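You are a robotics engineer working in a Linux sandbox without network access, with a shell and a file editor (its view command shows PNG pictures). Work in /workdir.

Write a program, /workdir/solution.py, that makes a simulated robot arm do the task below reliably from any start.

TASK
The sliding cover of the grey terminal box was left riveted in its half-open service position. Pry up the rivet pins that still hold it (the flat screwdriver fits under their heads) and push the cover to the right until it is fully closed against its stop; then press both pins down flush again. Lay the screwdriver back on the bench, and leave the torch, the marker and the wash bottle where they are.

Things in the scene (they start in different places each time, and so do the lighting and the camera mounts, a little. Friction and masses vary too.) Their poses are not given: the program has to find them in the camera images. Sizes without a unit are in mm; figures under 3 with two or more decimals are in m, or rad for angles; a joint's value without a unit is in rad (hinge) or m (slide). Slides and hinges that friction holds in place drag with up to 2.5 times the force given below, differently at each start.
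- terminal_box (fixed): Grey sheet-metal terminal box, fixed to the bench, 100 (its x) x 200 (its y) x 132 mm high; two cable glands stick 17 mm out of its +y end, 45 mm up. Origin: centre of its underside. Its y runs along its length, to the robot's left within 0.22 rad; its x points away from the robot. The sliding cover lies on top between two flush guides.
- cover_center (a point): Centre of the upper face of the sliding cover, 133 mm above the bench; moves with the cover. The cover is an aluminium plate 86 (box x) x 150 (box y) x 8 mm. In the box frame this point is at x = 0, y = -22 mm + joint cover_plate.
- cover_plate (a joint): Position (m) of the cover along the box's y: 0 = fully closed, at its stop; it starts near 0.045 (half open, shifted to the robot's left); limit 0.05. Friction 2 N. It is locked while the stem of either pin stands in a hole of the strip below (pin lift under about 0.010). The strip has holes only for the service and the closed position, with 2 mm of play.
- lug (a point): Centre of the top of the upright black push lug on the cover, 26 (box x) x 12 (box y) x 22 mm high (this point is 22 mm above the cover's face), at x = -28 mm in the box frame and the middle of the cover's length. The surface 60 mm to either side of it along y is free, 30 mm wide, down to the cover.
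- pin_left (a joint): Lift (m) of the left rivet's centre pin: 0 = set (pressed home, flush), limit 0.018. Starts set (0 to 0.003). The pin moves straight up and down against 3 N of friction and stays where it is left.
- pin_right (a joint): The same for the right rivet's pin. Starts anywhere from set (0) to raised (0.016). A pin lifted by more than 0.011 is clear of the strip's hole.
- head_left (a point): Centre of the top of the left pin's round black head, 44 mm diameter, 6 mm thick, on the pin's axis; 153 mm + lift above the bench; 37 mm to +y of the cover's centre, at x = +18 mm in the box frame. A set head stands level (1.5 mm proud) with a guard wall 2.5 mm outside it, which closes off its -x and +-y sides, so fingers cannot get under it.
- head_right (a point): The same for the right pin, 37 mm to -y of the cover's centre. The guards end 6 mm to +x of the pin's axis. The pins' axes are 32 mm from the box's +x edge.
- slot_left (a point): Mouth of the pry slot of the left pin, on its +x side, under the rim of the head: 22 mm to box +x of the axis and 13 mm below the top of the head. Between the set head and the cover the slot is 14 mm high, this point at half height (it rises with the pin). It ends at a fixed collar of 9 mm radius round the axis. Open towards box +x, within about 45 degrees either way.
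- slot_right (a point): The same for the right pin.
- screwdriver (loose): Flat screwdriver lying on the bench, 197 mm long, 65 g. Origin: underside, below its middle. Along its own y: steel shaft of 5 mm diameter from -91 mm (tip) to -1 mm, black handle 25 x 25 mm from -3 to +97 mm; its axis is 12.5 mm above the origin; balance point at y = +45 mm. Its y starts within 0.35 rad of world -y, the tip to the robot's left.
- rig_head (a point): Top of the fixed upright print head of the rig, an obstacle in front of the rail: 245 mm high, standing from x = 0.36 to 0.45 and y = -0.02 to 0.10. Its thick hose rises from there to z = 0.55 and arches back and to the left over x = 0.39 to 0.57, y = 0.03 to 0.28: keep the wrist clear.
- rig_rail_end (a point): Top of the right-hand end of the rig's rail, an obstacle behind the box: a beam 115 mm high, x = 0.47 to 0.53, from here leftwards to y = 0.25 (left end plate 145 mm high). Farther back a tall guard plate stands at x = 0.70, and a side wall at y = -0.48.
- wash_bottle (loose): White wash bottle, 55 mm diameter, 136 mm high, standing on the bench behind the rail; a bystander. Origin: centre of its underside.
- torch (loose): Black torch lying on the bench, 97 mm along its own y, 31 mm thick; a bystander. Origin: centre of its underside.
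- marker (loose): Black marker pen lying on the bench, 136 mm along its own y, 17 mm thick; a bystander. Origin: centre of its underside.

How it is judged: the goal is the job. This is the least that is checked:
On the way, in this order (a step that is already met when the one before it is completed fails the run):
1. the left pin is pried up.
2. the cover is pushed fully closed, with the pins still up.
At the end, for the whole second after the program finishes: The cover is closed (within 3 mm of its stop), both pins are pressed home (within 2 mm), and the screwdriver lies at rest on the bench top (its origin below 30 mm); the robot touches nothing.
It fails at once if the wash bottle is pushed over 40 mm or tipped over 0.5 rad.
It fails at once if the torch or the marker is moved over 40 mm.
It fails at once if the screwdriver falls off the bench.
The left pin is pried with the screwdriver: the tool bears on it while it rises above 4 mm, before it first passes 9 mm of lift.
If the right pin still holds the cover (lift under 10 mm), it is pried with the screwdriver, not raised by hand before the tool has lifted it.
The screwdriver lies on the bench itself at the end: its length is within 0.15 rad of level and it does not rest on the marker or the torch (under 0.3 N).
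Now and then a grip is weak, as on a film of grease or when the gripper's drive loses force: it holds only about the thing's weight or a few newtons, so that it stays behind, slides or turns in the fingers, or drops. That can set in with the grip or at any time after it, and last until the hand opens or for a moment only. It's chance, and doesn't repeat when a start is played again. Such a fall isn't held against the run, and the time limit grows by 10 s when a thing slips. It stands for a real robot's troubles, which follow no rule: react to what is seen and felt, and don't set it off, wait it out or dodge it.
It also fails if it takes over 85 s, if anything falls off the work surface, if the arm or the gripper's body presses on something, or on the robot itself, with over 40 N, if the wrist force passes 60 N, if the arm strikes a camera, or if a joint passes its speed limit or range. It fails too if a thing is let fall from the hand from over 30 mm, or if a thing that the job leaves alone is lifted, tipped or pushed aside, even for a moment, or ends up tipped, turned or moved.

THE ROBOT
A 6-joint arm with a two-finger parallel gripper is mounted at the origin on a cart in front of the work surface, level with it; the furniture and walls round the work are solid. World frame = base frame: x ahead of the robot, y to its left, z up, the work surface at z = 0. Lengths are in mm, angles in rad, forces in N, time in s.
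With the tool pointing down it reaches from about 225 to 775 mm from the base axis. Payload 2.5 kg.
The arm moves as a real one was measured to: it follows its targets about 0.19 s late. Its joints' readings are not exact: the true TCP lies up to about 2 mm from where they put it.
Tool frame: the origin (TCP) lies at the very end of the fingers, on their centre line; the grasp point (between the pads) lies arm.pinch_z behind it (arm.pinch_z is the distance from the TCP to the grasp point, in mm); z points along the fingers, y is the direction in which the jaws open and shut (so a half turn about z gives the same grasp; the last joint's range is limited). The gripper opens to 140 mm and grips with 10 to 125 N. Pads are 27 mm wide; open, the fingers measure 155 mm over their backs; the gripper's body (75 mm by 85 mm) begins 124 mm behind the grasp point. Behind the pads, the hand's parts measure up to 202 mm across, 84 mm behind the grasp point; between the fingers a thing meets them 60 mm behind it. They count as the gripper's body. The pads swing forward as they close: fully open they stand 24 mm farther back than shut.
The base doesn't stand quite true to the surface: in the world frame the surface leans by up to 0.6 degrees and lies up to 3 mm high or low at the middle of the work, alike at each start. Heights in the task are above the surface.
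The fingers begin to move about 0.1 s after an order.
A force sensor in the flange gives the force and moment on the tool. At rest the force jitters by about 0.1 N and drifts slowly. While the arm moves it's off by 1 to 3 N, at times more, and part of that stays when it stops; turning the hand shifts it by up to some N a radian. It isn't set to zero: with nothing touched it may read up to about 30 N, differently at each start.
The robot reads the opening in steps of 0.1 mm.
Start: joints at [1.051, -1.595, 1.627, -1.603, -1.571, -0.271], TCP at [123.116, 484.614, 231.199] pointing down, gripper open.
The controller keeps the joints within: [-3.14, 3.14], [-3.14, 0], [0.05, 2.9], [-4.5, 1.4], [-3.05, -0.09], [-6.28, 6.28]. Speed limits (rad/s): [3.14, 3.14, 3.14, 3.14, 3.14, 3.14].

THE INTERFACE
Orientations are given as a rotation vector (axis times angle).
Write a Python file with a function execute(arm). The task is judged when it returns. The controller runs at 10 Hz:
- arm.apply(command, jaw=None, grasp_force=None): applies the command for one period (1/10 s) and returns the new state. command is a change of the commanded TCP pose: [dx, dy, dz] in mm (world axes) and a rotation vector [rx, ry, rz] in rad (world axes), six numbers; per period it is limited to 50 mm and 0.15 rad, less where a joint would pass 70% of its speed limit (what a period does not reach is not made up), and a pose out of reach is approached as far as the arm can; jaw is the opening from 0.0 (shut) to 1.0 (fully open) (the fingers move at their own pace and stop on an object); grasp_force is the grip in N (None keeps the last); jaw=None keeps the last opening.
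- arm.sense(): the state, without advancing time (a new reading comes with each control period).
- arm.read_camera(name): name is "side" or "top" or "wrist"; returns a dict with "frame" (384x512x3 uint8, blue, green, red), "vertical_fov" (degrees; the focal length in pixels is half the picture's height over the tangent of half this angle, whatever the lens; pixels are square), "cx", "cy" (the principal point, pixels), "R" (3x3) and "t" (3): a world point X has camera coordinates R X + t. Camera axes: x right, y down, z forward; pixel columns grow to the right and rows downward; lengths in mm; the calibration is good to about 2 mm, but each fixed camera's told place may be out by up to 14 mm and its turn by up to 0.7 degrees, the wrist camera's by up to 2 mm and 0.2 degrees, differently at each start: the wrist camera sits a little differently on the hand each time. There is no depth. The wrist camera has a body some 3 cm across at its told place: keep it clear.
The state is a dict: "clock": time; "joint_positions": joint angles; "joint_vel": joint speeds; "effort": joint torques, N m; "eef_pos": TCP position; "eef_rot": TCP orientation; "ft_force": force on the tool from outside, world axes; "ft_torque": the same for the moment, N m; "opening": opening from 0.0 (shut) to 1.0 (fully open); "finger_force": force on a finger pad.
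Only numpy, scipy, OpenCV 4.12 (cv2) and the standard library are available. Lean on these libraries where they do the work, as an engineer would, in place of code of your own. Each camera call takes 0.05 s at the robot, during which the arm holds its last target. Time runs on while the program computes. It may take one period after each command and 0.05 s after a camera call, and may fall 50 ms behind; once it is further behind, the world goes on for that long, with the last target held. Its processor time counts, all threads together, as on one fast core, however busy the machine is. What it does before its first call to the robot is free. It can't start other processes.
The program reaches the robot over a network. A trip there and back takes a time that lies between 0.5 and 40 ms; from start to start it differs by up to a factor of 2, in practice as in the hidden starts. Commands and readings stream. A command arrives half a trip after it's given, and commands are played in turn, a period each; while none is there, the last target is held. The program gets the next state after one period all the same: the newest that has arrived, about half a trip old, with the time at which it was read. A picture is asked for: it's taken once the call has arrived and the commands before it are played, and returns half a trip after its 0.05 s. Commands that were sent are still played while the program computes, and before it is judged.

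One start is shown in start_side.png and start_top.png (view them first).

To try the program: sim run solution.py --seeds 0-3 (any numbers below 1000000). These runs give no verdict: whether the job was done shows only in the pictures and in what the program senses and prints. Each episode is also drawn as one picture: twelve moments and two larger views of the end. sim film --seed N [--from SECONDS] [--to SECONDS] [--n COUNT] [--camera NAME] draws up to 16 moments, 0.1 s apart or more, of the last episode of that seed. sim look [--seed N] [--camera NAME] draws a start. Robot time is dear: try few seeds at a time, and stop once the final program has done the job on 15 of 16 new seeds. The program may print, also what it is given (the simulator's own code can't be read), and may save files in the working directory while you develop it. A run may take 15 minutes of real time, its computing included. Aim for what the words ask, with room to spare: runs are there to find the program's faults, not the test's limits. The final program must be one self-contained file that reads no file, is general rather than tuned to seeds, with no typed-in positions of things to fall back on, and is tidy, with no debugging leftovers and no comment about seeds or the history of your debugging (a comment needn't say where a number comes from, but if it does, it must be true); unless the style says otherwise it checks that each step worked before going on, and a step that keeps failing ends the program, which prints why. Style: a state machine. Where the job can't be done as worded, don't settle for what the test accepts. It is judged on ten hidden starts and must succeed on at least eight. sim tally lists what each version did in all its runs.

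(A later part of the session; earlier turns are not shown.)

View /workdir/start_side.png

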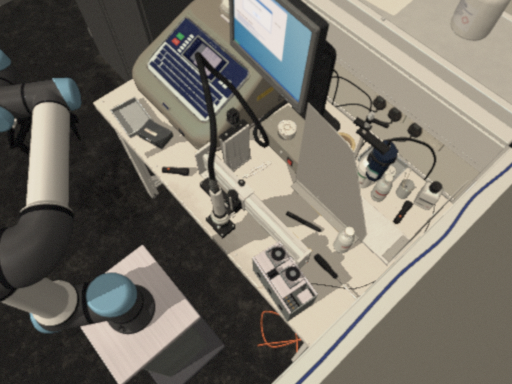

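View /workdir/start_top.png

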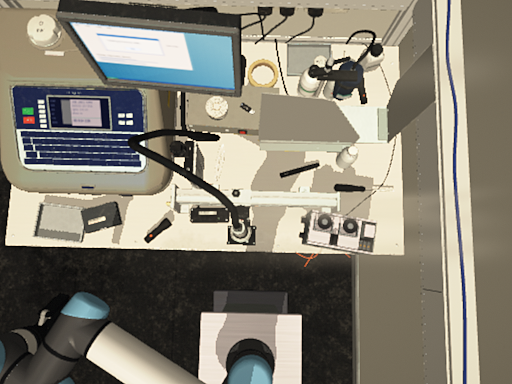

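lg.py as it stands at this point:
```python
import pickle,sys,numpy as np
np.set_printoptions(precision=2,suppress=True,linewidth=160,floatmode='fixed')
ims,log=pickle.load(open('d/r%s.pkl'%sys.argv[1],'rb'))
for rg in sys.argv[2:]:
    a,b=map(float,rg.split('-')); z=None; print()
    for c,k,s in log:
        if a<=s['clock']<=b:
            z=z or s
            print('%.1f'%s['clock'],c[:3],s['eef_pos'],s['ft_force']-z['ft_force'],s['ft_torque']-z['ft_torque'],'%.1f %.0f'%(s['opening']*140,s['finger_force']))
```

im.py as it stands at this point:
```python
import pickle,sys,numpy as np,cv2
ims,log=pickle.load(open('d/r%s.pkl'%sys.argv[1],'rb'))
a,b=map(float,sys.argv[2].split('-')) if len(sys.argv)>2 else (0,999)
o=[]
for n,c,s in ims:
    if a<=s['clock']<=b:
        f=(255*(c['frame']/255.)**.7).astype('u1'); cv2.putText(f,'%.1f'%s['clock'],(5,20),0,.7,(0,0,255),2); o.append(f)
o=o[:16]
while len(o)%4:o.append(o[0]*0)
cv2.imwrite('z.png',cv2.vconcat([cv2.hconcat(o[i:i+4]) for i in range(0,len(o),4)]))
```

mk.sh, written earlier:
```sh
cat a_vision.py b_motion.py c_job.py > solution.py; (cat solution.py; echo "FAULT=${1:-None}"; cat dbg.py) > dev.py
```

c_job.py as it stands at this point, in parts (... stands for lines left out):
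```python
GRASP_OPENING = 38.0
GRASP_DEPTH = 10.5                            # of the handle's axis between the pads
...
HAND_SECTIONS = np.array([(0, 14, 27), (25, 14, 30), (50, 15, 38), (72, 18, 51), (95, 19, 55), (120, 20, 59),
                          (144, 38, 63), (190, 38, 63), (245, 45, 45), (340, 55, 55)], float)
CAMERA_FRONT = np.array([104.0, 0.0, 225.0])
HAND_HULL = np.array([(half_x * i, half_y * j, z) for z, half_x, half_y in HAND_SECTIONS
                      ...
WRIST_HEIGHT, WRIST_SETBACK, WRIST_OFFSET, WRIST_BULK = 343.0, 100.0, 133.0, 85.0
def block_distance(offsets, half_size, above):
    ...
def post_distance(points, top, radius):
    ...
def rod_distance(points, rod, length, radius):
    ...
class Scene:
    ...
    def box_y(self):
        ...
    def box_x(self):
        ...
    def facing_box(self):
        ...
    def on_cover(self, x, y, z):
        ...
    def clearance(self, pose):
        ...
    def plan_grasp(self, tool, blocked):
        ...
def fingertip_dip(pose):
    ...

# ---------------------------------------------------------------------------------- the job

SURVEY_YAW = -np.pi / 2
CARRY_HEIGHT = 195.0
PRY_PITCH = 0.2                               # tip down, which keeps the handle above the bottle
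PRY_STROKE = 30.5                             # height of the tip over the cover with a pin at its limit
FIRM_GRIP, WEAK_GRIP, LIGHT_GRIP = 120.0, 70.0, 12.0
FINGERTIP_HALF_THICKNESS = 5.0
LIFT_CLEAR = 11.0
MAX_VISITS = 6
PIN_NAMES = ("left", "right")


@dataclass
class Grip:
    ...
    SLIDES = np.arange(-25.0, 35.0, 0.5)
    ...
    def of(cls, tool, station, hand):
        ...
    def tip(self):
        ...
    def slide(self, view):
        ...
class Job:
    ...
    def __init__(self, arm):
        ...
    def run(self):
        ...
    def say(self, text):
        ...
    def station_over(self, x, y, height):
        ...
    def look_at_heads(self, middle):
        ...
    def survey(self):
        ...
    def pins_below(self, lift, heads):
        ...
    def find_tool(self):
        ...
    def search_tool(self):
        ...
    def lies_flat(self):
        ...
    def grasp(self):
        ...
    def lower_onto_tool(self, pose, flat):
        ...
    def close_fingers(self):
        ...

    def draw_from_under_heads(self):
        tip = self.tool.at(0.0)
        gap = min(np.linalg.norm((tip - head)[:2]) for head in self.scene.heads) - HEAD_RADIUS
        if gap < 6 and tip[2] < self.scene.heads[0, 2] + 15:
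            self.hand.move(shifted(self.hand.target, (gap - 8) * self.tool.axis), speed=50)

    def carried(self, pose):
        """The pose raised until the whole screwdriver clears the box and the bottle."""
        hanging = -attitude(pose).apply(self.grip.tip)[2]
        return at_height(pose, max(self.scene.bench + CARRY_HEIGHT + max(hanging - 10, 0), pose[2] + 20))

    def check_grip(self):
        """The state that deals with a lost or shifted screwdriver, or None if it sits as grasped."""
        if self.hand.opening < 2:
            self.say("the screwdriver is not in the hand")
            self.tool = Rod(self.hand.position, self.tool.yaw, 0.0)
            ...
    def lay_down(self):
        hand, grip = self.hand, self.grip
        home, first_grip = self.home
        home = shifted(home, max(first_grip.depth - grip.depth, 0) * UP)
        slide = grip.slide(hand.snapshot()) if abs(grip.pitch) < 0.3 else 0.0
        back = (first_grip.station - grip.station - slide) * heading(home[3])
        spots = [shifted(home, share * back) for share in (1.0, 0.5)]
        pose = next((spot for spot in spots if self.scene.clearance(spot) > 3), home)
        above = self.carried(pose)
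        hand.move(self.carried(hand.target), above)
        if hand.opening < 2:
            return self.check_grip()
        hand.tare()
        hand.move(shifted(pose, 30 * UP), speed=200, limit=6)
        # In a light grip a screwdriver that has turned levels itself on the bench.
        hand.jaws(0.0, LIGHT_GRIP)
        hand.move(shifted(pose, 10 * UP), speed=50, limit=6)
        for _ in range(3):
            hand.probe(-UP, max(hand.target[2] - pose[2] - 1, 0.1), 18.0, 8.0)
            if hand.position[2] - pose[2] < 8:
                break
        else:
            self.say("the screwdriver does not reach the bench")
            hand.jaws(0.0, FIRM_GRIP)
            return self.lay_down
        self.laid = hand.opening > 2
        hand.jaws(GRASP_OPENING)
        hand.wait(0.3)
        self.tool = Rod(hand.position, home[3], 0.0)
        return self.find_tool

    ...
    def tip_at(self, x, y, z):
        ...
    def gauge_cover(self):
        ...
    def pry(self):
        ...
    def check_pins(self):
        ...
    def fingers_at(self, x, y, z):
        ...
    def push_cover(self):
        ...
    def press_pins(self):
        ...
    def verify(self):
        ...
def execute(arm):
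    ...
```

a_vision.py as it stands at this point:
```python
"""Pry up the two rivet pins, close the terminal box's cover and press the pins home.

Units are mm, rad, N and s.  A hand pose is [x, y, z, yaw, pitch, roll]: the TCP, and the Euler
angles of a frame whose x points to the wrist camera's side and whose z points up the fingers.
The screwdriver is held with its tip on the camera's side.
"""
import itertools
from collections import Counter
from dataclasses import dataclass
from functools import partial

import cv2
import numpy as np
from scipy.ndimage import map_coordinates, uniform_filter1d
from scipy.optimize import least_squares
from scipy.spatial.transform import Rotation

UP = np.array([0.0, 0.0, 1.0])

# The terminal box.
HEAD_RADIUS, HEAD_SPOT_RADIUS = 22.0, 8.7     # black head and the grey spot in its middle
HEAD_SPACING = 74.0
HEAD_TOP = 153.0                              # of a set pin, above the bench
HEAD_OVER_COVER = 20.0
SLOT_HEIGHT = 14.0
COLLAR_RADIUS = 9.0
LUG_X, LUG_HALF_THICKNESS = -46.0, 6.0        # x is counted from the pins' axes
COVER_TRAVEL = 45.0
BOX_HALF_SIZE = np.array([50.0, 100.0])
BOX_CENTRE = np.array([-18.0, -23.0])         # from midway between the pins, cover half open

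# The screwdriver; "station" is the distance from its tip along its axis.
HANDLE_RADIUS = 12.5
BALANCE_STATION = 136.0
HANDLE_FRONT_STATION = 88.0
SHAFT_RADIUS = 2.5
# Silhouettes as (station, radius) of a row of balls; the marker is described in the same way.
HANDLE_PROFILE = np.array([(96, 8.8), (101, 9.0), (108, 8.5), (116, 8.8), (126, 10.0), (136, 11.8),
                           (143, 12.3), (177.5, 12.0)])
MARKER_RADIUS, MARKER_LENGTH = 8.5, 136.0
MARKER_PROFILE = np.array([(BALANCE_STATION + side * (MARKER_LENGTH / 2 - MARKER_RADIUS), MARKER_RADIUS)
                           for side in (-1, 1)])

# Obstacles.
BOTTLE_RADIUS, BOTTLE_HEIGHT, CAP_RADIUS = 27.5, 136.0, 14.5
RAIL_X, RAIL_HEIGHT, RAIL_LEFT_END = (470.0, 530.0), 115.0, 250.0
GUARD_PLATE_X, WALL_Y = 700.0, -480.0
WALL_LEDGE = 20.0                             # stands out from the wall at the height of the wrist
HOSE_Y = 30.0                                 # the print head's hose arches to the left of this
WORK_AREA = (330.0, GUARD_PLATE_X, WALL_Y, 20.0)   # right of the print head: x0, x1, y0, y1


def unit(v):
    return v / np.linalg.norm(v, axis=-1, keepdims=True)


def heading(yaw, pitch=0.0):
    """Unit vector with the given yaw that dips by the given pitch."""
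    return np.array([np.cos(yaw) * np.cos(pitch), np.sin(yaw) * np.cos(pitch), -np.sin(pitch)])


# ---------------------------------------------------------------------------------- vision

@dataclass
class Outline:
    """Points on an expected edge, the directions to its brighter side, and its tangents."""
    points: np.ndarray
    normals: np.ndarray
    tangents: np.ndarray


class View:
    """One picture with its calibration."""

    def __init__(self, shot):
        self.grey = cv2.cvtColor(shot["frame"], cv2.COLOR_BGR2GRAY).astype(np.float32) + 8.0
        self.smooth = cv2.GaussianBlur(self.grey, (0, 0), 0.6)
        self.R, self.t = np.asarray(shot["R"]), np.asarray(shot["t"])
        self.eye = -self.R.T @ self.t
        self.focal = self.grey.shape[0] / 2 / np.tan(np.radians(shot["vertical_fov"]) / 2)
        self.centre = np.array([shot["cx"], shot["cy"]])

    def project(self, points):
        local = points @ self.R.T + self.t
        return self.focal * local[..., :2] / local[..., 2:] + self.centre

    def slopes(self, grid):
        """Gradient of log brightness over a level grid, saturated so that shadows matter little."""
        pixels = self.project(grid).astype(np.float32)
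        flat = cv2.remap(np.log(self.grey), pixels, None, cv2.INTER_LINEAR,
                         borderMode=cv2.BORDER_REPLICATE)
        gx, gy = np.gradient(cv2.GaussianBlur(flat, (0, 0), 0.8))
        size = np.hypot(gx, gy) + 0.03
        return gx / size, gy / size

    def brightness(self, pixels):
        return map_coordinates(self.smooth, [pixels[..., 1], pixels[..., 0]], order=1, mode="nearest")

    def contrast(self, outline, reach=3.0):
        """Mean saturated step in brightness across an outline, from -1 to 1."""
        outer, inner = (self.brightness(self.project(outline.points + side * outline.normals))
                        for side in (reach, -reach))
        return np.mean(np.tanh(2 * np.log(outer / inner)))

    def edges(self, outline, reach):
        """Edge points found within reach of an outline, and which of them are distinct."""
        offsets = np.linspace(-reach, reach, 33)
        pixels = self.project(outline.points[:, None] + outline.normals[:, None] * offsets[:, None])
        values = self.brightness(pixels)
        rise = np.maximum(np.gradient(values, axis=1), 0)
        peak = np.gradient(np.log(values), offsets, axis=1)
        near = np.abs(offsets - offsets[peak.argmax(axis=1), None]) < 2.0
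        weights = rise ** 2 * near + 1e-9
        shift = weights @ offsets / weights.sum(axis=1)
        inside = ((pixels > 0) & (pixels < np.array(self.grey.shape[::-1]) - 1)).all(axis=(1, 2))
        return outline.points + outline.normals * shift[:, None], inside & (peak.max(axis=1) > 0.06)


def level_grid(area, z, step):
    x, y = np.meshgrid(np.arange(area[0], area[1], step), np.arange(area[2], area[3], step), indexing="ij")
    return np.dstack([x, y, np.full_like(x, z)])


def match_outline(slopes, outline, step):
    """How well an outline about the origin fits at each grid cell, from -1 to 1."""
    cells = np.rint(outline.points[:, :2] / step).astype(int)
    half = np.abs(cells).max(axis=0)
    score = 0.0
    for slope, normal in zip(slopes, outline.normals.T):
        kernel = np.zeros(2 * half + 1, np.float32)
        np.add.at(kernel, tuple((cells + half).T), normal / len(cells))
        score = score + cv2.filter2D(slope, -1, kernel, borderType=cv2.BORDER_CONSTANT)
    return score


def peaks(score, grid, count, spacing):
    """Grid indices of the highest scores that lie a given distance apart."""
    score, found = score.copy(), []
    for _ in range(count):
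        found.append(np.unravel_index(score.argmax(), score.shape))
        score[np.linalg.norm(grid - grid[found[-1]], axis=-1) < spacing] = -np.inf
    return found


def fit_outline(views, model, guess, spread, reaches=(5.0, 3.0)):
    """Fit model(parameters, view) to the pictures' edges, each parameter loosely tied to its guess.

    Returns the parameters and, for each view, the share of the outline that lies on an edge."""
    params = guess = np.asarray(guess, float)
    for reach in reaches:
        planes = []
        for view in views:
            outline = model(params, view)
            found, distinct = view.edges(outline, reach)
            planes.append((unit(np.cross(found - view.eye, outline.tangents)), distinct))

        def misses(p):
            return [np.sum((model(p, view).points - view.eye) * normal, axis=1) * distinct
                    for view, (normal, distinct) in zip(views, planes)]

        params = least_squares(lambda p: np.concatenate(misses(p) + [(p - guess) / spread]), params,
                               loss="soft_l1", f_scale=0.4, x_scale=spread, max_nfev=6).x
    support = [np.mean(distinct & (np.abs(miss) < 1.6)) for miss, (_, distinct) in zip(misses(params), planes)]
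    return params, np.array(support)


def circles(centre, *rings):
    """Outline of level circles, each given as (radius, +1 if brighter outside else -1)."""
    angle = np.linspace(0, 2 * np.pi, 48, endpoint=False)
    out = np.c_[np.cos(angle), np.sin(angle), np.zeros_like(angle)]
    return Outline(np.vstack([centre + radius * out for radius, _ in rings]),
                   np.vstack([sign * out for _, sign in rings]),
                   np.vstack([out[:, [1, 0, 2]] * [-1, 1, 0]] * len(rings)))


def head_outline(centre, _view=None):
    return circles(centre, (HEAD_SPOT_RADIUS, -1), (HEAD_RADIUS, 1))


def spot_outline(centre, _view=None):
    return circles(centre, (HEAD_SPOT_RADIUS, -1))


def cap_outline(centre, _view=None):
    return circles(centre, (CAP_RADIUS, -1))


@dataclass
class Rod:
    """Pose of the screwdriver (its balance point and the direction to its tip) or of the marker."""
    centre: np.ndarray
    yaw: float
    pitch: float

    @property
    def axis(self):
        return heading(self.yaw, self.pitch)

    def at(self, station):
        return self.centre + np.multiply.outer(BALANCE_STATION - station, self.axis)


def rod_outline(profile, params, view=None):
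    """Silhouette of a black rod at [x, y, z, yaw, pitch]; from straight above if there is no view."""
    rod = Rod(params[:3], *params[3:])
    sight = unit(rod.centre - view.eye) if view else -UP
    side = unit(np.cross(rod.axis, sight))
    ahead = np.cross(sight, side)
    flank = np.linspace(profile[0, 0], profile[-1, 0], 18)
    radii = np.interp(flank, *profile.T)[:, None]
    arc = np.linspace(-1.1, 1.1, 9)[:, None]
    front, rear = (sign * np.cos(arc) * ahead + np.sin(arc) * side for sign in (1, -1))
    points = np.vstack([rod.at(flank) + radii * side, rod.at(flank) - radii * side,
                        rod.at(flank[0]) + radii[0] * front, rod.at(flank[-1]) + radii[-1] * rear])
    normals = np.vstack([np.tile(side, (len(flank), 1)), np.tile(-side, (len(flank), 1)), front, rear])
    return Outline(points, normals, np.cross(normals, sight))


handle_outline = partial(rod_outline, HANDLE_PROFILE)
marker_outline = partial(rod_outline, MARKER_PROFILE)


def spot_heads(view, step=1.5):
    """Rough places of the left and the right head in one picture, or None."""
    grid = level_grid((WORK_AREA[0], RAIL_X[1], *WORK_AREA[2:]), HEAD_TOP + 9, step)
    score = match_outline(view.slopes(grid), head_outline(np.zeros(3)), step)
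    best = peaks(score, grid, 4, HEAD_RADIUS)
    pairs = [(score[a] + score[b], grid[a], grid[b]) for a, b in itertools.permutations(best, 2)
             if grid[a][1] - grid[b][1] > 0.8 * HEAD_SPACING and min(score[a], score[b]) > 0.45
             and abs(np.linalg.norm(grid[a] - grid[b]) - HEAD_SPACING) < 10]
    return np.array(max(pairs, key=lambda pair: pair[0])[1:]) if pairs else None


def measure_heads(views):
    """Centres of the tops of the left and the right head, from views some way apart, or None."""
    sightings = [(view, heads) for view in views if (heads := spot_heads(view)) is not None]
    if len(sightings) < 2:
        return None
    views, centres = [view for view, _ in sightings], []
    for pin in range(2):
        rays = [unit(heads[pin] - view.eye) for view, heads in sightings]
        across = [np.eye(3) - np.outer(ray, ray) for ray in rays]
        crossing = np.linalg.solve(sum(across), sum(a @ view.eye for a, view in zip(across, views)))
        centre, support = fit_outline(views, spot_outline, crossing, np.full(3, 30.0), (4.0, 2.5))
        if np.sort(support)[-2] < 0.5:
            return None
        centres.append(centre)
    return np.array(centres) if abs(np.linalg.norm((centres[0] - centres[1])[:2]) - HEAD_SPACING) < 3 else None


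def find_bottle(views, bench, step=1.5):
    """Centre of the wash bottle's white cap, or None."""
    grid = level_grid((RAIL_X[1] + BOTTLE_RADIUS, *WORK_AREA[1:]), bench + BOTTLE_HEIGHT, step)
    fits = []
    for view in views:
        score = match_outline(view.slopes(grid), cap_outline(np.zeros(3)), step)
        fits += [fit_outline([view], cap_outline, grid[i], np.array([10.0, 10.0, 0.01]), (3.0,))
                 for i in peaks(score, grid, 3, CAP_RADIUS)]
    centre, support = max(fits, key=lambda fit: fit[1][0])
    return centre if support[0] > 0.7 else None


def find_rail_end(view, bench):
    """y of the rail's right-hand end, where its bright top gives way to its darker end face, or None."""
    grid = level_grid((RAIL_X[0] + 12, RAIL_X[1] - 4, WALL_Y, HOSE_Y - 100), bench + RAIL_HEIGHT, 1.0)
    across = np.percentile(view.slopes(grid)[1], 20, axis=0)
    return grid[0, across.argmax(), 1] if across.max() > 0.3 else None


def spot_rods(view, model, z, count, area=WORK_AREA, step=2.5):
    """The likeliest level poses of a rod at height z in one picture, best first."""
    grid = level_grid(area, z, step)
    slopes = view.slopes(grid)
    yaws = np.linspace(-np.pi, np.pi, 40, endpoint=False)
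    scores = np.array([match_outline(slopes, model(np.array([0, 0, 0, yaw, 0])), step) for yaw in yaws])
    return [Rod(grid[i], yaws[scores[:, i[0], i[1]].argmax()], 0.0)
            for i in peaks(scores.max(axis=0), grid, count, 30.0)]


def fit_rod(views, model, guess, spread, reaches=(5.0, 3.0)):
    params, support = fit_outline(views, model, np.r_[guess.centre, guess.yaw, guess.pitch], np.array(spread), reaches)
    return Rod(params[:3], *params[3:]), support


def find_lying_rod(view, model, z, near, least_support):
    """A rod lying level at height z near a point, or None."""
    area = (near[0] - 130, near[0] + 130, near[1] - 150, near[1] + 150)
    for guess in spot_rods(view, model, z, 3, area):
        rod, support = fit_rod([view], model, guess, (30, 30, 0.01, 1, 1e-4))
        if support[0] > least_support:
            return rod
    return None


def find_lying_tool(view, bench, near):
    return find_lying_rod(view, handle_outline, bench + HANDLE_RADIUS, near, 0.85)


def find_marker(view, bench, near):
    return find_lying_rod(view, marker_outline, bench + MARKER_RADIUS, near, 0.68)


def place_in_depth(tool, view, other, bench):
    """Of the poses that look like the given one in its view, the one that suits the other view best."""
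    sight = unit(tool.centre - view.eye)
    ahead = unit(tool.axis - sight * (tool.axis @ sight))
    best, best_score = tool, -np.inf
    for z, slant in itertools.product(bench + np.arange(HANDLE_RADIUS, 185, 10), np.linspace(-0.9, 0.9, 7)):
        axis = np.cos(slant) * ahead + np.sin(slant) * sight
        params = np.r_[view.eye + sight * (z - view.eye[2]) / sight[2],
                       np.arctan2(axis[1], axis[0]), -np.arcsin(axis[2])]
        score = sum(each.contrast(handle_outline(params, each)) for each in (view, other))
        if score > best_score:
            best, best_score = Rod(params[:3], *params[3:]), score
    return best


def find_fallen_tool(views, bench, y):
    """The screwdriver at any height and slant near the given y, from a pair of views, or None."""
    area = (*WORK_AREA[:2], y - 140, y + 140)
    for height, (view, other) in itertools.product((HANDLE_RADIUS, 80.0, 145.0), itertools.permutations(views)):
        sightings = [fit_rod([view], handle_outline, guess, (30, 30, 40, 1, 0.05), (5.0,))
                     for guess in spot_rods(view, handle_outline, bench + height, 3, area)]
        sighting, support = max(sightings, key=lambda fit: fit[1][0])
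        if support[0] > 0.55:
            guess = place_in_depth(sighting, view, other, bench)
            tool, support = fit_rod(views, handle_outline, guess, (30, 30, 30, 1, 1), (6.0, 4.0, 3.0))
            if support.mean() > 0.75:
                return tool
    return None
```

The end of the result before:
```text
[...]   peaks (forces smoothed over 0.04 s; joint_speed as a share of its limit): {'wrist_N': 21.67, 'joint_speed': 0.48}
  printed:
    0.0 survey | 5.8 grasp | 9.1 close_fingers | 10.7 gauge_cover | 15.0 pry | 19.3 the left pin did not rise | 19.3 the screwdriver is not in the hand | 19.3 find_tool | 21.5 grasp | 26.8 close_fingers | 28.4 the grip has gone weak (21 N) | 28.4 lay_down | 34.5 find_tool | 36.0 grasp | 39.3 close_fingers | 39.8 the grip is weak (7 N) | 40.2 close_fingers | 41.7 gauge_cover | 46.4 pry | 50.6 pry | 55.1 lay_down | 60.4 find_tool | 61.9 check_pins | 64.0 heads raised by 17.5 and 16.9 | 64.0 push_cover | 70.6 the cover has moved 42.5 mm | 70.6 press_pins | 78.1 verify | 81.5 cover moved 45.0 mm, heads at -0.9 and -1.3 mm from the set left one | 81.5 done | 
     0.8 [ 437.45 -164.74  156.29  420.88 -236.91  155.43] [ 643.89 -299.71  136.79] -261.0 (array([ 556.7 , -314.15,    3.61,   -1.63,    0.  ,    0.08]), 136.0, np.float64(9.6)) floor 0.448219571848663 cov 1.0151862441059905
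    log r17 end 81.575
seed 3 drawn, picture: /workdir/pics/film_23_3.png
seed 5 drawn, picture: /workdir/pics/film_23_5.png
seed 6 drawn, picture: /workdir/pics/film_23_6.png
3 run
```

```bash
cd /workdir; python3 lg.py 15 31-33.2 | cut -c1-130;  python3 im.py 15 21-38; cp z.png z1.png; python3 im.py 16 21-39; python3 -c "
import cv2;cv2.imwrite('z.png',cv2.vconcat([cv2.imread('z1.png'),cv2.imread('z.png')]))"
```

View /workdir/z.png

```text

31.1 [  0.00   0.00 -18.13] [ 577.67 -318.42  159.32] [0.00 0.00 0.00] [0.00 0.00 0.00] 19.8 118
31.2 [  0.00   0.00 -18.13] [ 577.70 -318.44  142.00] [-2.40  1.03 -0.25] [-0.00  0.00  0.01] 19.8 118
31.3 [  0.00   0.00 -18.13] [ 577.70 -318.44  124.17] [-2.25  1.41 -1.05] [ 0.00  0.01 -0.01] 19.8 118
31.4 [  0.00   0.00 -18.13] [ 577.69 -318.45  106.11] [ 0.02  0.81 -1.37] [-0.00  0.01 -0.01] 19.8 118
31.5 [  0.00   0.00 -18.13] [ 577.68 -318.43   87.94] [-1.82  0.90 -2.03] [ 0.01  0.00 -0.00] 19.8 118
31.6 [  0.00   0.00 -12.08] [ 577.65 -318.40   70.03] [-1.35 -0.24 -0.61] [-0.00  0.01 -0.01] 19.8 118
31.7 [ 0.00  0.00 -6.04] [ 577.49 -318.27   54.38] [-0.98  1.77 -1.40] [-0.01  0.00 -0.01] 19.8 118
31.8 [0.00 0.00 0.00] [ 577.31 -318.12   43.14] [-2.05 -0.22 -1.96] [-0.01  0.01  0.00] 22.0 78
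31.9 [ 0.00  0.00 -1.33] [ 577.48 -318.50   37.82] [-4.32 -0.82 11.45] [-0.25  0.88  0.07] 22.0 79
32.0 [0.00 0.00 0.00] [ 578.57 -319.20   36.52] [ 0.66 -1.34 18.37] [-0.18 -1.12 -0.11] 22.0 78
32.1 [0.00 0.00 0.00] [ 578.63 -319.39   35.66] [-1.86 -1.55 19.58] [-0.19 -0.25 -0.02] 21.9 73
32.2 [ 0.00  0.00 -1.73] [ 578.85 -319.19   35.27] [-1.37  0.07 22.60] [ 0.64 -0.53 -0.02] 21.9 70
32.3 [0.00 0.00 6.38] [ 578.84 -319.47   34.90] [-2.49 -0.96 24.87] [ 0.38 -0.13  0.02] 21.9 70
32.4 [ 0.00  0.00 -1.80] [ 578.65 -318.91   35.79] [-0.05 -0.27  9.03] [ 0.20 -1.07 -0.10] 21.9 68
32.5 [0.00 0.00 2.32] [ 578.08 -318.56   36.20] [-0.42 -0.49  4.93] [-0.01 -0.64 -0.08] 21.9 68
32.6 [ 0.00  0.00 -1.73] [ 577.60 -318.29   36.62] [-1.25 -0.06  0.01] [ 0.02 -0.12 -0.02] 21.9 67
32.7 [ 0.00  0.00 -1.73] [ 577.50 -318.25   36.61] [-1.36 -0.04  0.99] [-0.07 -0.07 -0.01] 21.9 67
32.8 [ 0.00  0.00 -1.73] [ 577.56 -318.52   36.06] [-3.70 -0.09  8.56] [0.03 0.65 0.05] 21.9 68
32.9 [0.00 0.00 5.45] [ 577.69 -318.83   35.53] [-5.93  0.23 16.12] [0.50 1.38 0.14] 21.9 69
33.0 [0.00 0.00 0.00] [ 578.07 -318.41   36.41] [-0.65  0.32  3.19] [ 0.24 -0.48 -0.04] 19.5 121
33.1 [ 0.00  0.00 10.60] [ 577.39 -318.15   37.32] [-1.78  0.94 -2.17] [ 0.00  0.02 -0.01] 19.5 120
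33.2 [ 0.00  0.00 21.21] [ 577.16 -317.99   41.97] [-2.39  0.45 -3.41] [0.00 0.00 0.00] 19.5 120
```

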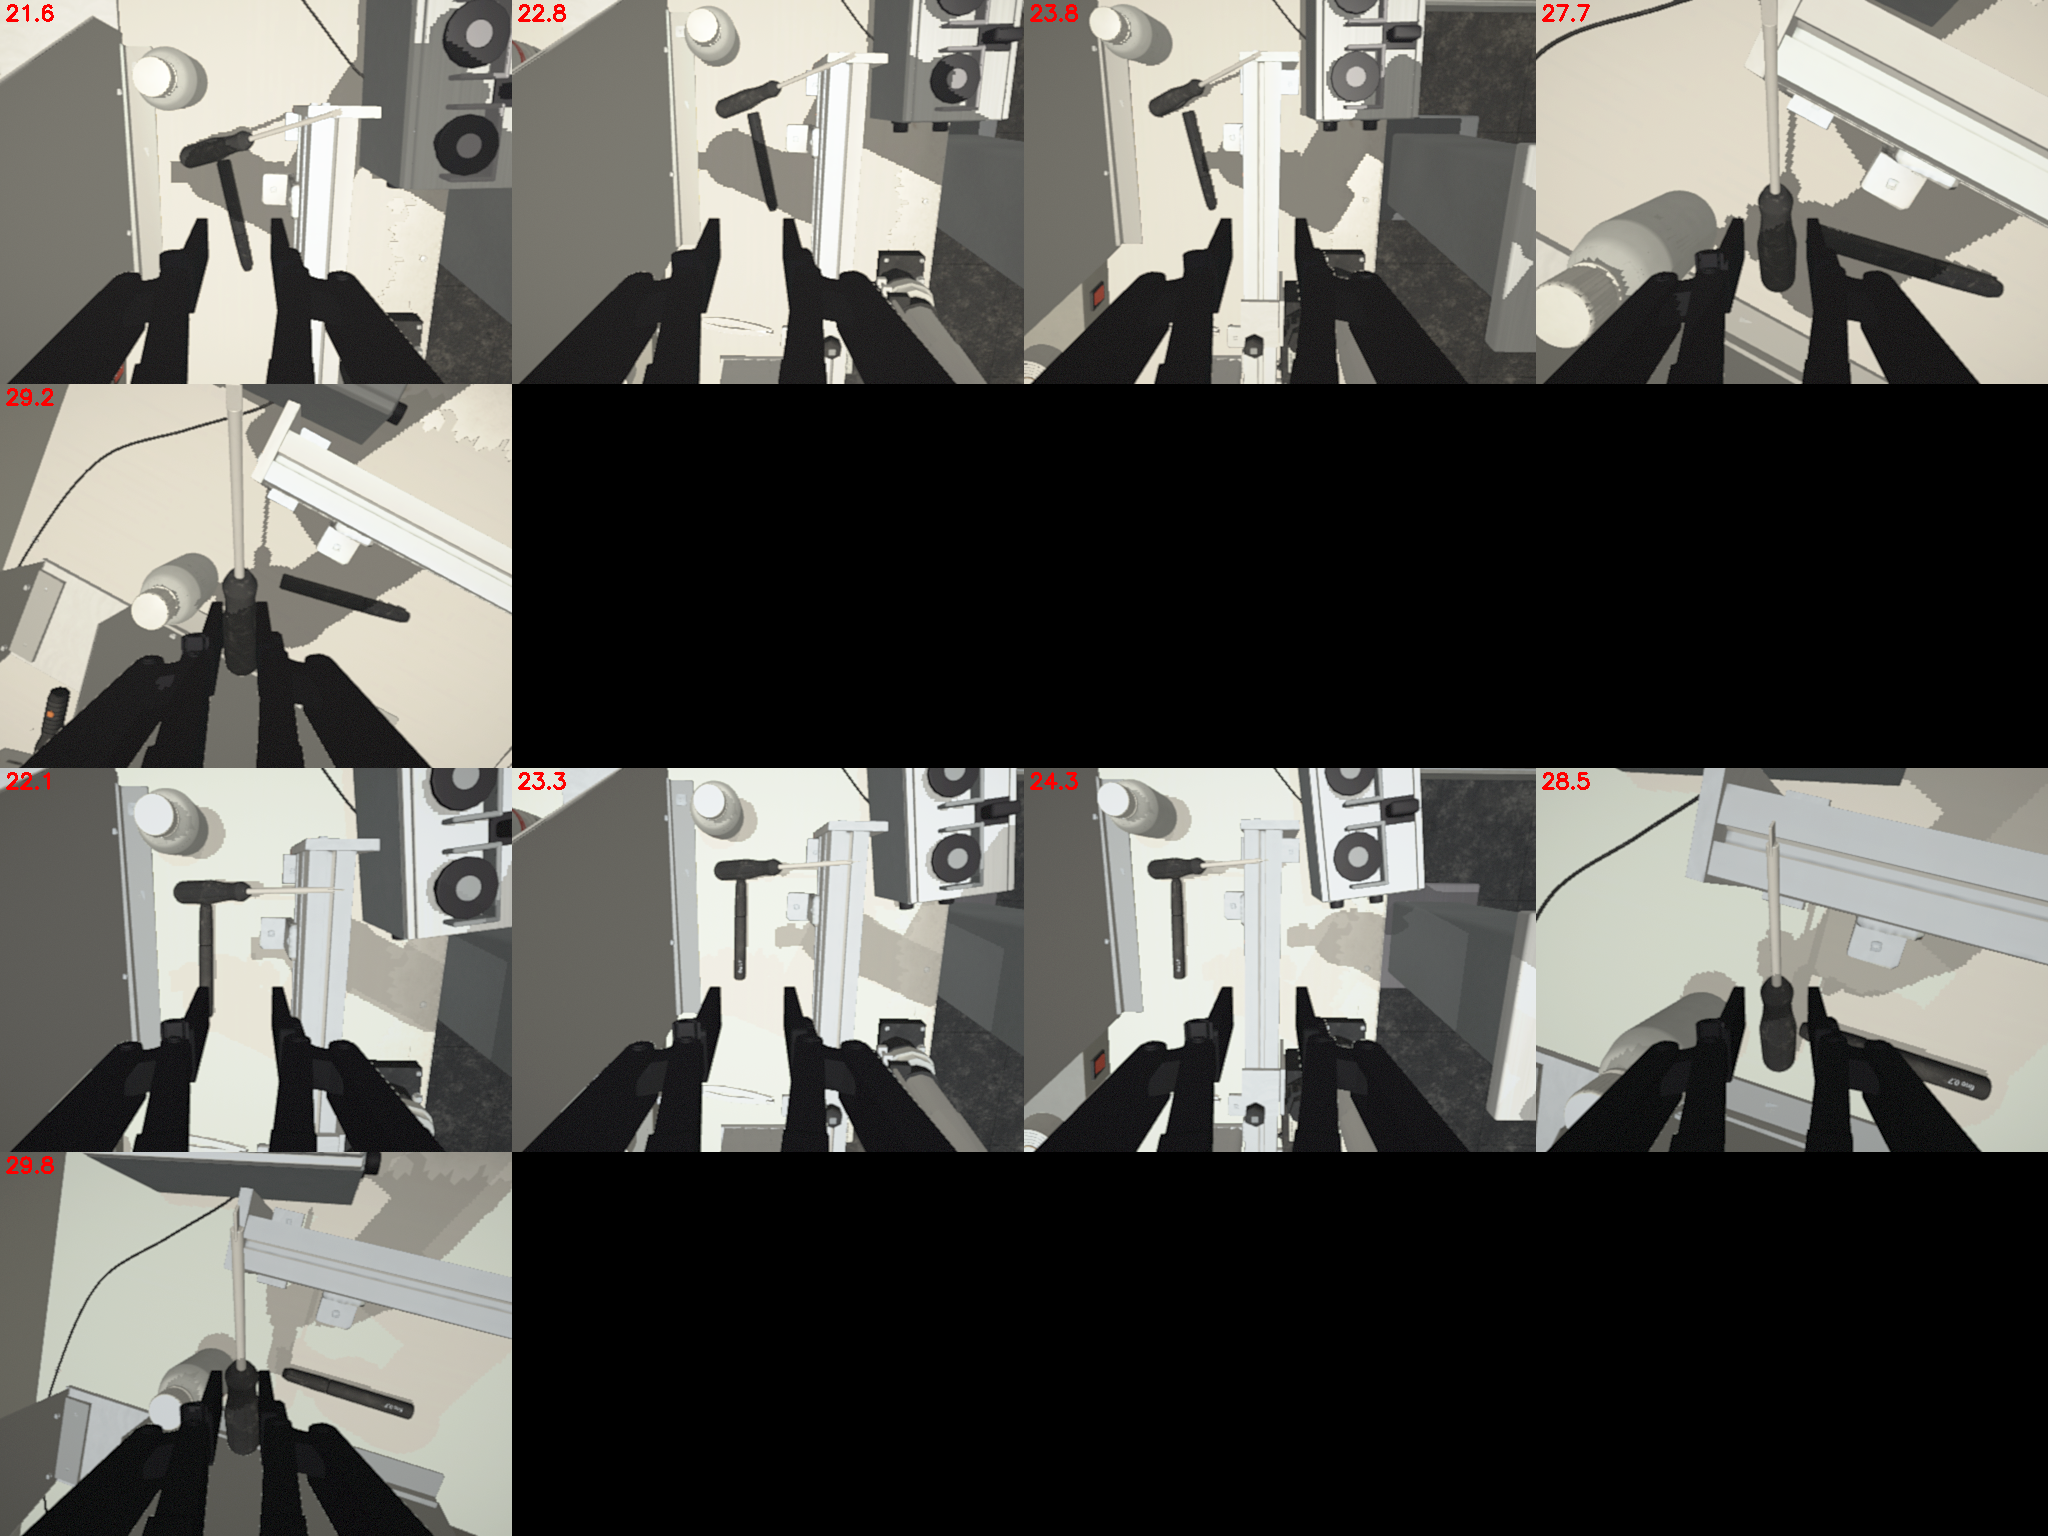

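```bash
cd /workdir; python3 - <<'E'
def sub(s,a,b):
    assert s.count(a)==1,(s.count(a),a); return s.replace(a,b)
s=open('c_job.py').read()
a=s.index("        hand.move(shifted(pose, 30 * UP), speed=200, limit=6)"); b=s.index("            if hand.position[2] - pose[2] < 8:")
s=s[:a]+'''        hand.move(shifted(pose, (self.hanging(pose) + 18) * UP), speed=200, limit=6)
        # In a light grip a screwdriver that is not level levels itself on the bench.
        if hand.pad_force > 2 * LIGHT_GRIP:
            hand.jaws(hand.opening + (hand.pad_force - LIGHT_GRIP) / PAD_STIFFNESS)
        hand.move(shifted(pose, 8 * UP), speed=45, limit=14)
        for _ in range(3):
            hand.probe(-UP, max(hand.target[2] - pose[2] - 1, 0.1), 18.0, 14.0)
'''+s[b:]
s=sub(s,'''    def carried(self, pose):
        """The pose raised until the whole screwdriver clears the box and the bottle."""
        hanging = -attitude(pose).apply(self.grip.tip)[2]
        return at_height(pose, max(self.scene.bench + CARRY_HEIGHT + max(hanging - 10, 0), pose[2] + 20))
''','''    def hanging(self, pose):
        """How far the lower end of the screwdriver hangs below the place where it is held."""
        dip = np.sin(pose[4] + self.grip.pitch)
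        return max(self.grip.station * dip, (self.grip.station - TOOL_LENGTH) * dip)

    def carried(self, pose):
        """The pose raised until the whole screwdriver clears the box and the bottle."""
        return at_height(pose, max(self.scene.bench + CARRY_HEIGHT + max(self.hanging(pose) - 20, 0), pose[2] + 20))
''')
s=sub(s,"120.0, 70.0, 12.0\n","120.0, 70.0, 15.0\nPAD_STIFFNESS = 24.0                          # pad force per mm of opening\n")
open('c_job.py','w').write(s)
s=open('a_vision.py').read()
s=sub(s,"HANDLE_FRONT_STATION = 88.0\n","HANDLE_FRONT_STATION, TOOL_LENGTH = 88.0, 188.0\n")
open('a_vision.py','w').write(s)
E
sh mk.sh "('pry',2.4,5)"; sim run dev.py --seeds 6,3 | grep -v drawn; sh mk.sh "('lay_down',1.0,5)"; sim run dev.py --seeds 7,0 | grep -v drawn;  sh mk.sh "('gauge_cover',1.0,5)"; sim run dev.py --seeds 10,16 | grep -v drawn
```

```text
seed 6: stopped at 34.39 s: the force at the wrist passed 60 N (34.39 s, 0.59 s of it while the program computed)
  peaks (forces smoothed over 0.04 s; joint_speed as a share of its limit): {'wrist_N': 60.12, 'joint_speed': 0.5}
  printed:
    0.0 survey | 5.9 grasp | 9.6 close_fingers | 11.2 gauge_cover | 15.9 pry | 20.1 the left pin did not rise | 20.1 the screwdriver is not in the hand | 20.1 find_tool | 22.1 search_tool | 24.3 grasp | 28.5 close_fingers | 29.9 lay_down | 
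seed 3: ran (81.22 s, 0.72 s of it while the program computed)
  peaks (forces smoothed over 0.04 s; joint_speed as a share of its limit): {'wrist_N': 24.22, 'joint_speed': 0.46}
  printed:
    0.0 survey | 6.0 grasp | 9.6 close_fingers | 11.1 gauge_cover | 15.3 pry | 19.5 the left pin did not rise | 19.5 the screwdriver is not in the hand | 19.5 find_tool | 21.6 search_tool | 23.9 grasp | 27.8 close_fingers | 29.3 the screwdriver has shifted in the hand by -14 mm | 29.3 lay_down | 34.0 find_tool | 35.6 grasp | 38.9 close_fingers | 40.5 gauge_cover | 44.8 pry | 49.0 pry | 53.5 lay_down | 58.1 find_tool | 59.8 check_pins | 61.9 heads raised by 17.5 and 16.8 | 61.9 push_cover | 68.4 the cover has moved 44.5 mm | 68.4 press_pins | 76.4 verify | 79.8 cover moved 45.4 mm, heads at -1.0 and -1.6 mm from the set left one | 79.8 done | 
     2.1 [ 422.59 -234.07  157.6   424.36 -308.12  161.15] [ 649.95 -281.57  138.1 ] -260.0 (array([ 577.36, -318.16,    2.61,   -1.83,    0.  ,    0.  ]), 136.0, np.float64(11.3)) floor 0.6077339381003966 cov 0.055600671918028866
    log r18 end 79.85
2 run
seed 7: ran (59.7 s, 0.43 s of it while the program computed)
  peaks (forces smoothed over 0.04 s; joint_speed as a share of its limit): {'wrist_N': 19.43, 'joint_speed': 0.45}
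  printed:
    0.0 survey | 5.9 grasp | 9.4 close_fingers | 11.0 gauge_cover | 15.6 pry | 19.9 pry | 24.5 lay_down | 26.4 the screwdriver is not in the hand | 26.4 find_tool | 27.4 grasp | 30.8 close_fingers | 32.3 lay_down | 36.5 find_tool | 38.0 check_pins | 40.3 heads raised by 16.6 and 15.6 | 40.3 push_cover | 46.9 the cover has moved 43.9 mm | 46.9 press_pins | 54.9 verify | 58.3 cover moved 44.8 mm, heads at -2.1 and -2.7 mm from the set left one | 58.3 done | 
     3.0 [ 437.3  -160.33  158.48  427.6  -233.72  156.93] [ 647.17 -285.    138.98] -259.0 (array([ 557.78, -310.19,    2.69,   -1.36,    0.  ,    0.  ]), 136.0, np.float64(11.3)) floor 0.6871956543540357 cov 1.0493847298897379
    log r20 end 58.3417
seed 0: ran (59.47 s, 0.17 s of it while the program computed)
  peaks (forces smoothed over 0.04 s; joint_speed as a share of its limit): {'wrist_N': 20.27, 'joint_speed': 0.43}
  printed:
    0.0 survey | 5.9 grasp | 9.4 close_fingers | 10.9 gauge_cover | 15.7 pry | 19.8 pry | 24.4 lay_down | 26.3 the screwdriver is not in the hand | 26.3 find_tool | 27.3 grasp | 30.7 close_fingers | 32.2 lay_down | 36.1 find_tool | 37.6 check_pins | 39.6 heads raised by 16.3 and 15.6 | 39.6 push_cover | 46.5 the cover has moved 44.5 mm | 46.5 press_pins | 54.6 verify | 58.0 cover moved 44.6 mm, heads at -2.4 and -2.8 mm from the set left one | 58.0 done | 
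     2.9 [ 442.05 -235.64  158.41  425.63 -308.04  166.01] [ 647.44 -289.46  138.91] -259.0 (array([ 555.16, -299.71,    2.75,   -1.43,    0.  ,    0.  ]), 136.0, np.float64(11.3)) floor 0.7458353778693589 cov 0.22301285814572225
    log r19 end 58.1083
2 run
seed 10: ran (18.36 s, 0.28 s of it while the program computed)
  peaks (forces smoothed over 0.04 s; joint_speed as a share of its limit): {'wrist_N': 22.81, 'joint_speed': 0.47}
  printed:
    0.0 survey | 6.0 grasp | 9.4 close_fingers | 10.0 the grip is weak (15 N) | 10.4 close_fingers | 10.9 the grip is weak (9 N) | 11.3 close_fingers | 12.8 gauge_cover | 14.3 the grip has gone weak (0 N) | 14.3 lay_down | 15.8 the screwdriver is not in the hand | 15.8 find_tool | 16.8 grasp | Stopped: there is no room to grasp the screwdriver
    
     1.5 [ 423.55 -144.41  156.96  433.84 -217.7   165.82] [ 645.81 -288.92  137.46] -259.0 (array([ 560.1 , -312.5 ,    3.57,   -1.53,    0.  ,    0.08]), 136.0, np.float64(9.6)) floor 0.4115686620687795 cov 0.0
    log r21 end 17.05
seed 16: ran (65.63 s, 0.9 s of it while the program computed)
  peaks (forces smoothed over 0.04 s; joint_speed as a share of its limit): {'wrist_N': 25.47, 'joint_speed': 0.39}
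  printed:
    0.0 survey | 6.0 find_tool | 7.4 grasp | 10.6 close_fingers | 12.2 gauge_cover | 13.7 the screwdriver has shifted in the hand by 30 mm | 13.7 lay_down | 15.5 the screwdriver is not in the hand | 15.5 find_tool | 16.5 search_tool | 18.7 grasp | 23.0 close_fingers | 24.5 gauge_cover | 28.4 pry | 32.6 pry | 37.1 lay_down | 42.4 find_tool | 43.9 check_pins | 46.2 heads raised by 16.7 and 16.4 | 46.2 push_cover | 52.8 the cover has moved 45.5 mm | 52.8 press_pins | 60.8 verify | 64.2 cover moved 45.2 mm, heads at -1.5 and -2.0 mm from the set left one | 64.2 done | 
     2.7 [ 429.33 -212.54  158.18  431.03 -286.33  157.53] [ 649.45 -282.31  138.68] -258.0 (array([597.16, -88.56,   3.7 ,  -1.38,   0.  ,   0.  ]), 136.0, np.float64(11.3)) floor 1.6956688538493823 cov -0.8144151819443834
    log r22 end 64.3167
2 run
```

```bash
cd /workdir; python3 lg.py 18 31.3-34 | cut -c1-130; python3 im.py 21 12-18; sim film --seed 6 --from 32.5 --to 34.39 --n 12 --camera wrist
```

View /workdir/z.png

```text

31.4 [  0.00   0.00 -19.40] [ 577.72 -318.45  161.42] [0.00 0.00 0.00] [0.00 0.00 0.00] 21.1 117
31.5 [  0.00   0.00 -19.40] [ 577.75 -318.48  142.86] [-1.84  0.08 -0.74] [ 0.01  0.00 -0.01] 21.1 117
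31.6 [  0.00   0.00 -19.40] [ 577.76 -318.48  123.76] [-1.37 -1.07  0.97] [-0.00  0.01 -0.00] 21.1 117
31.7 [  0.00   0.00 -19.40] [ 577.75 -318.49  104.46] [-0.88  1.11  0.61] [ 0.00  0.00 -0.01] 21.1 117
31.8 [  0.00   0.00 -12.93] [ 577.71 -318.45   85.21] [-2.11 -1.29 -0.39] [ 0.01 -0.00 -0.01] 21.1 117
31.9 [ 0.00  0.00 -6.47] [ 577.52 -318.30   68.50] [-1.74  0.53 -2.28] [ 0.01  0.01 -0.01] 21.1 117
32.0 [0.00 0.00 0.00] [ 577.33 -318.15   56.48] [-1.89 -0.59 -0.70] [-0.01 -0.00 -0.00] 21.1 117
32.1 [ 0.00  0.00 -1.45] [ 577.24 -318.05   50.21] [-1.83 -0.24 -0.46] [ 0.01  0.01 -0.01] 25.6 37
32.2 [ 0.00  0.00 -2.89] [ 577.30 -318.11   47.28] [-2.18 -0.26  0.22] [0.01 0.00 0.00] 25.6 36
32.3 [ 0.00  0.00 -4.34] [ 577.35 -318.14   44.76] [-1.60 -0.09  0.26] [ 0.00  0.00 -0.01] 25.6 36
32.4 [ 0.00  0.00 -4.34] [ 577.36 -318.16   41.52] [-2.72 -0.80  0.47] [ 0.00  0.00 -0.01] 25.6 36
32.5 [ 0.00  0.00 -4.34] [ 577.34 -318.14   37.58] [-1.97 -0.98  0.40] [-0.00  0.00 -0.01] 25.6 36
32.6 [ 0.00  0.00 -4.34] [ 577.39 -318.18   33.45] [-1.33 -1.91  4.84] [-0.23  0.01 -0.02] 25.6 36
32.7 [ 0.00  0.00 -4.34] [ 577.53 -318.39   29.55] [-0.77 -0.64  1.51] [-0.03 -0.01 -0.01] 25.5 2
32.8 [ 0.00  0.00 -4.34] [ 577.39 -318.20   24.93] [-1.78  0.21  2.39] [0.08 0.24 0.00] 25.3 1
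32.9 [ 0.00  0.00 -2.89] [ 577.38 -318.15   20.59] [-2.05 -0.30  0.68] [ 0.01 -0.00 -0.00] 25.3 0
33.0 [ 0.00  0.00 -1.45] [ 577.35 -318.15   16.82] [-1.93 -0.82  0.67] [ 0.01  0.00 -0.01] 25.3 0
33.1 [ 0.00  0.00 -1.75] [ 577.34 -318.15   14.10] [-1.80  0.11  0.85] [ 0.01  0.02 -0.01] 25.3 0
33.2 [ 0.00  0.00 -1.75] [ 577.36 -318.16   12.06] [-2.02 -0.21  0.66] [ 0.01  0.00 -0.00] 25.3 0
33.3 [ 0.00  0.00 -1.75] [ 577.38 -318.16   10.21] [-1.61 -0.25  1.26] [ 0.01 -0.01 -0.00] 25.3 0
33.4 [ 0.00  0.00 -1.75] [ 577.36 -318.14    8.41] [-2.04 -0.65  0.89] [-0.00  0.00 -0.00] 25.3 0
33.5 [0.00 0.00 0.00] [ 577.36 -318.15    6.70] [-1.68 -0.29  0.95] [ 0.01  0.01 -0.01] 25.3 0
33.6 [0.00 0.00 0.00] [ 577.35 -318.15    5.61] [-1.52 -0.57  0.89] [ 0.01  0.00 -0.00] 25.3 0
33.7 [0.00 0.00 0.00] [ 577.34 -318.14    5.15] [-1.89 -0.02  0.47] [ 0.01  0.01 -0.01] 25.3 0
33.8 [0.00 0.00 0.00] [ 577.36 -318.14    5.00] [-1.94  0.01  0.48] [ 0.00 -0.00 -0.01] 37.8 0
33.9 [0.00 0.00 0.00] [ 577.37 -318.17    4.96] [-2.18 -0.08  0.62] [ 0.01 -0.00 -0.01] 37.9 0
34.0 [0.00 0.00 0.00] [ 577.37 -318.16    4.94] [-1.80  0.10  0.66] [ 0.01  0.00 -0.02] 37.9 0
picture: /workdir/pics/part_1_6.png
```

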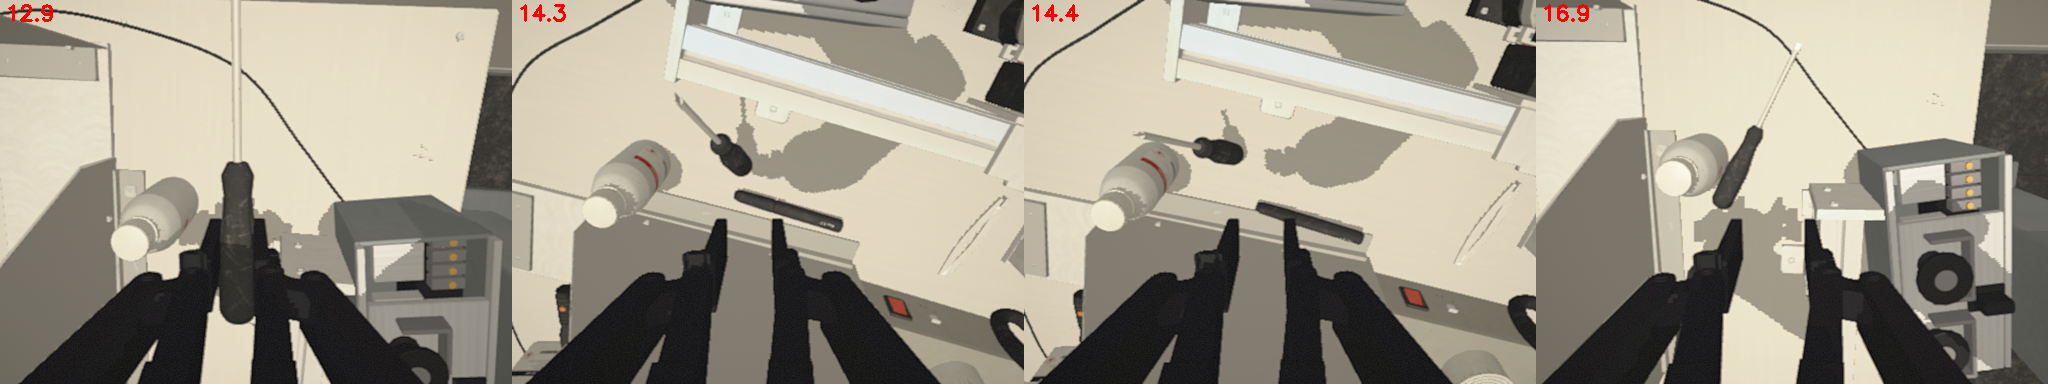

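View /workdir/pics/part_1_6.png

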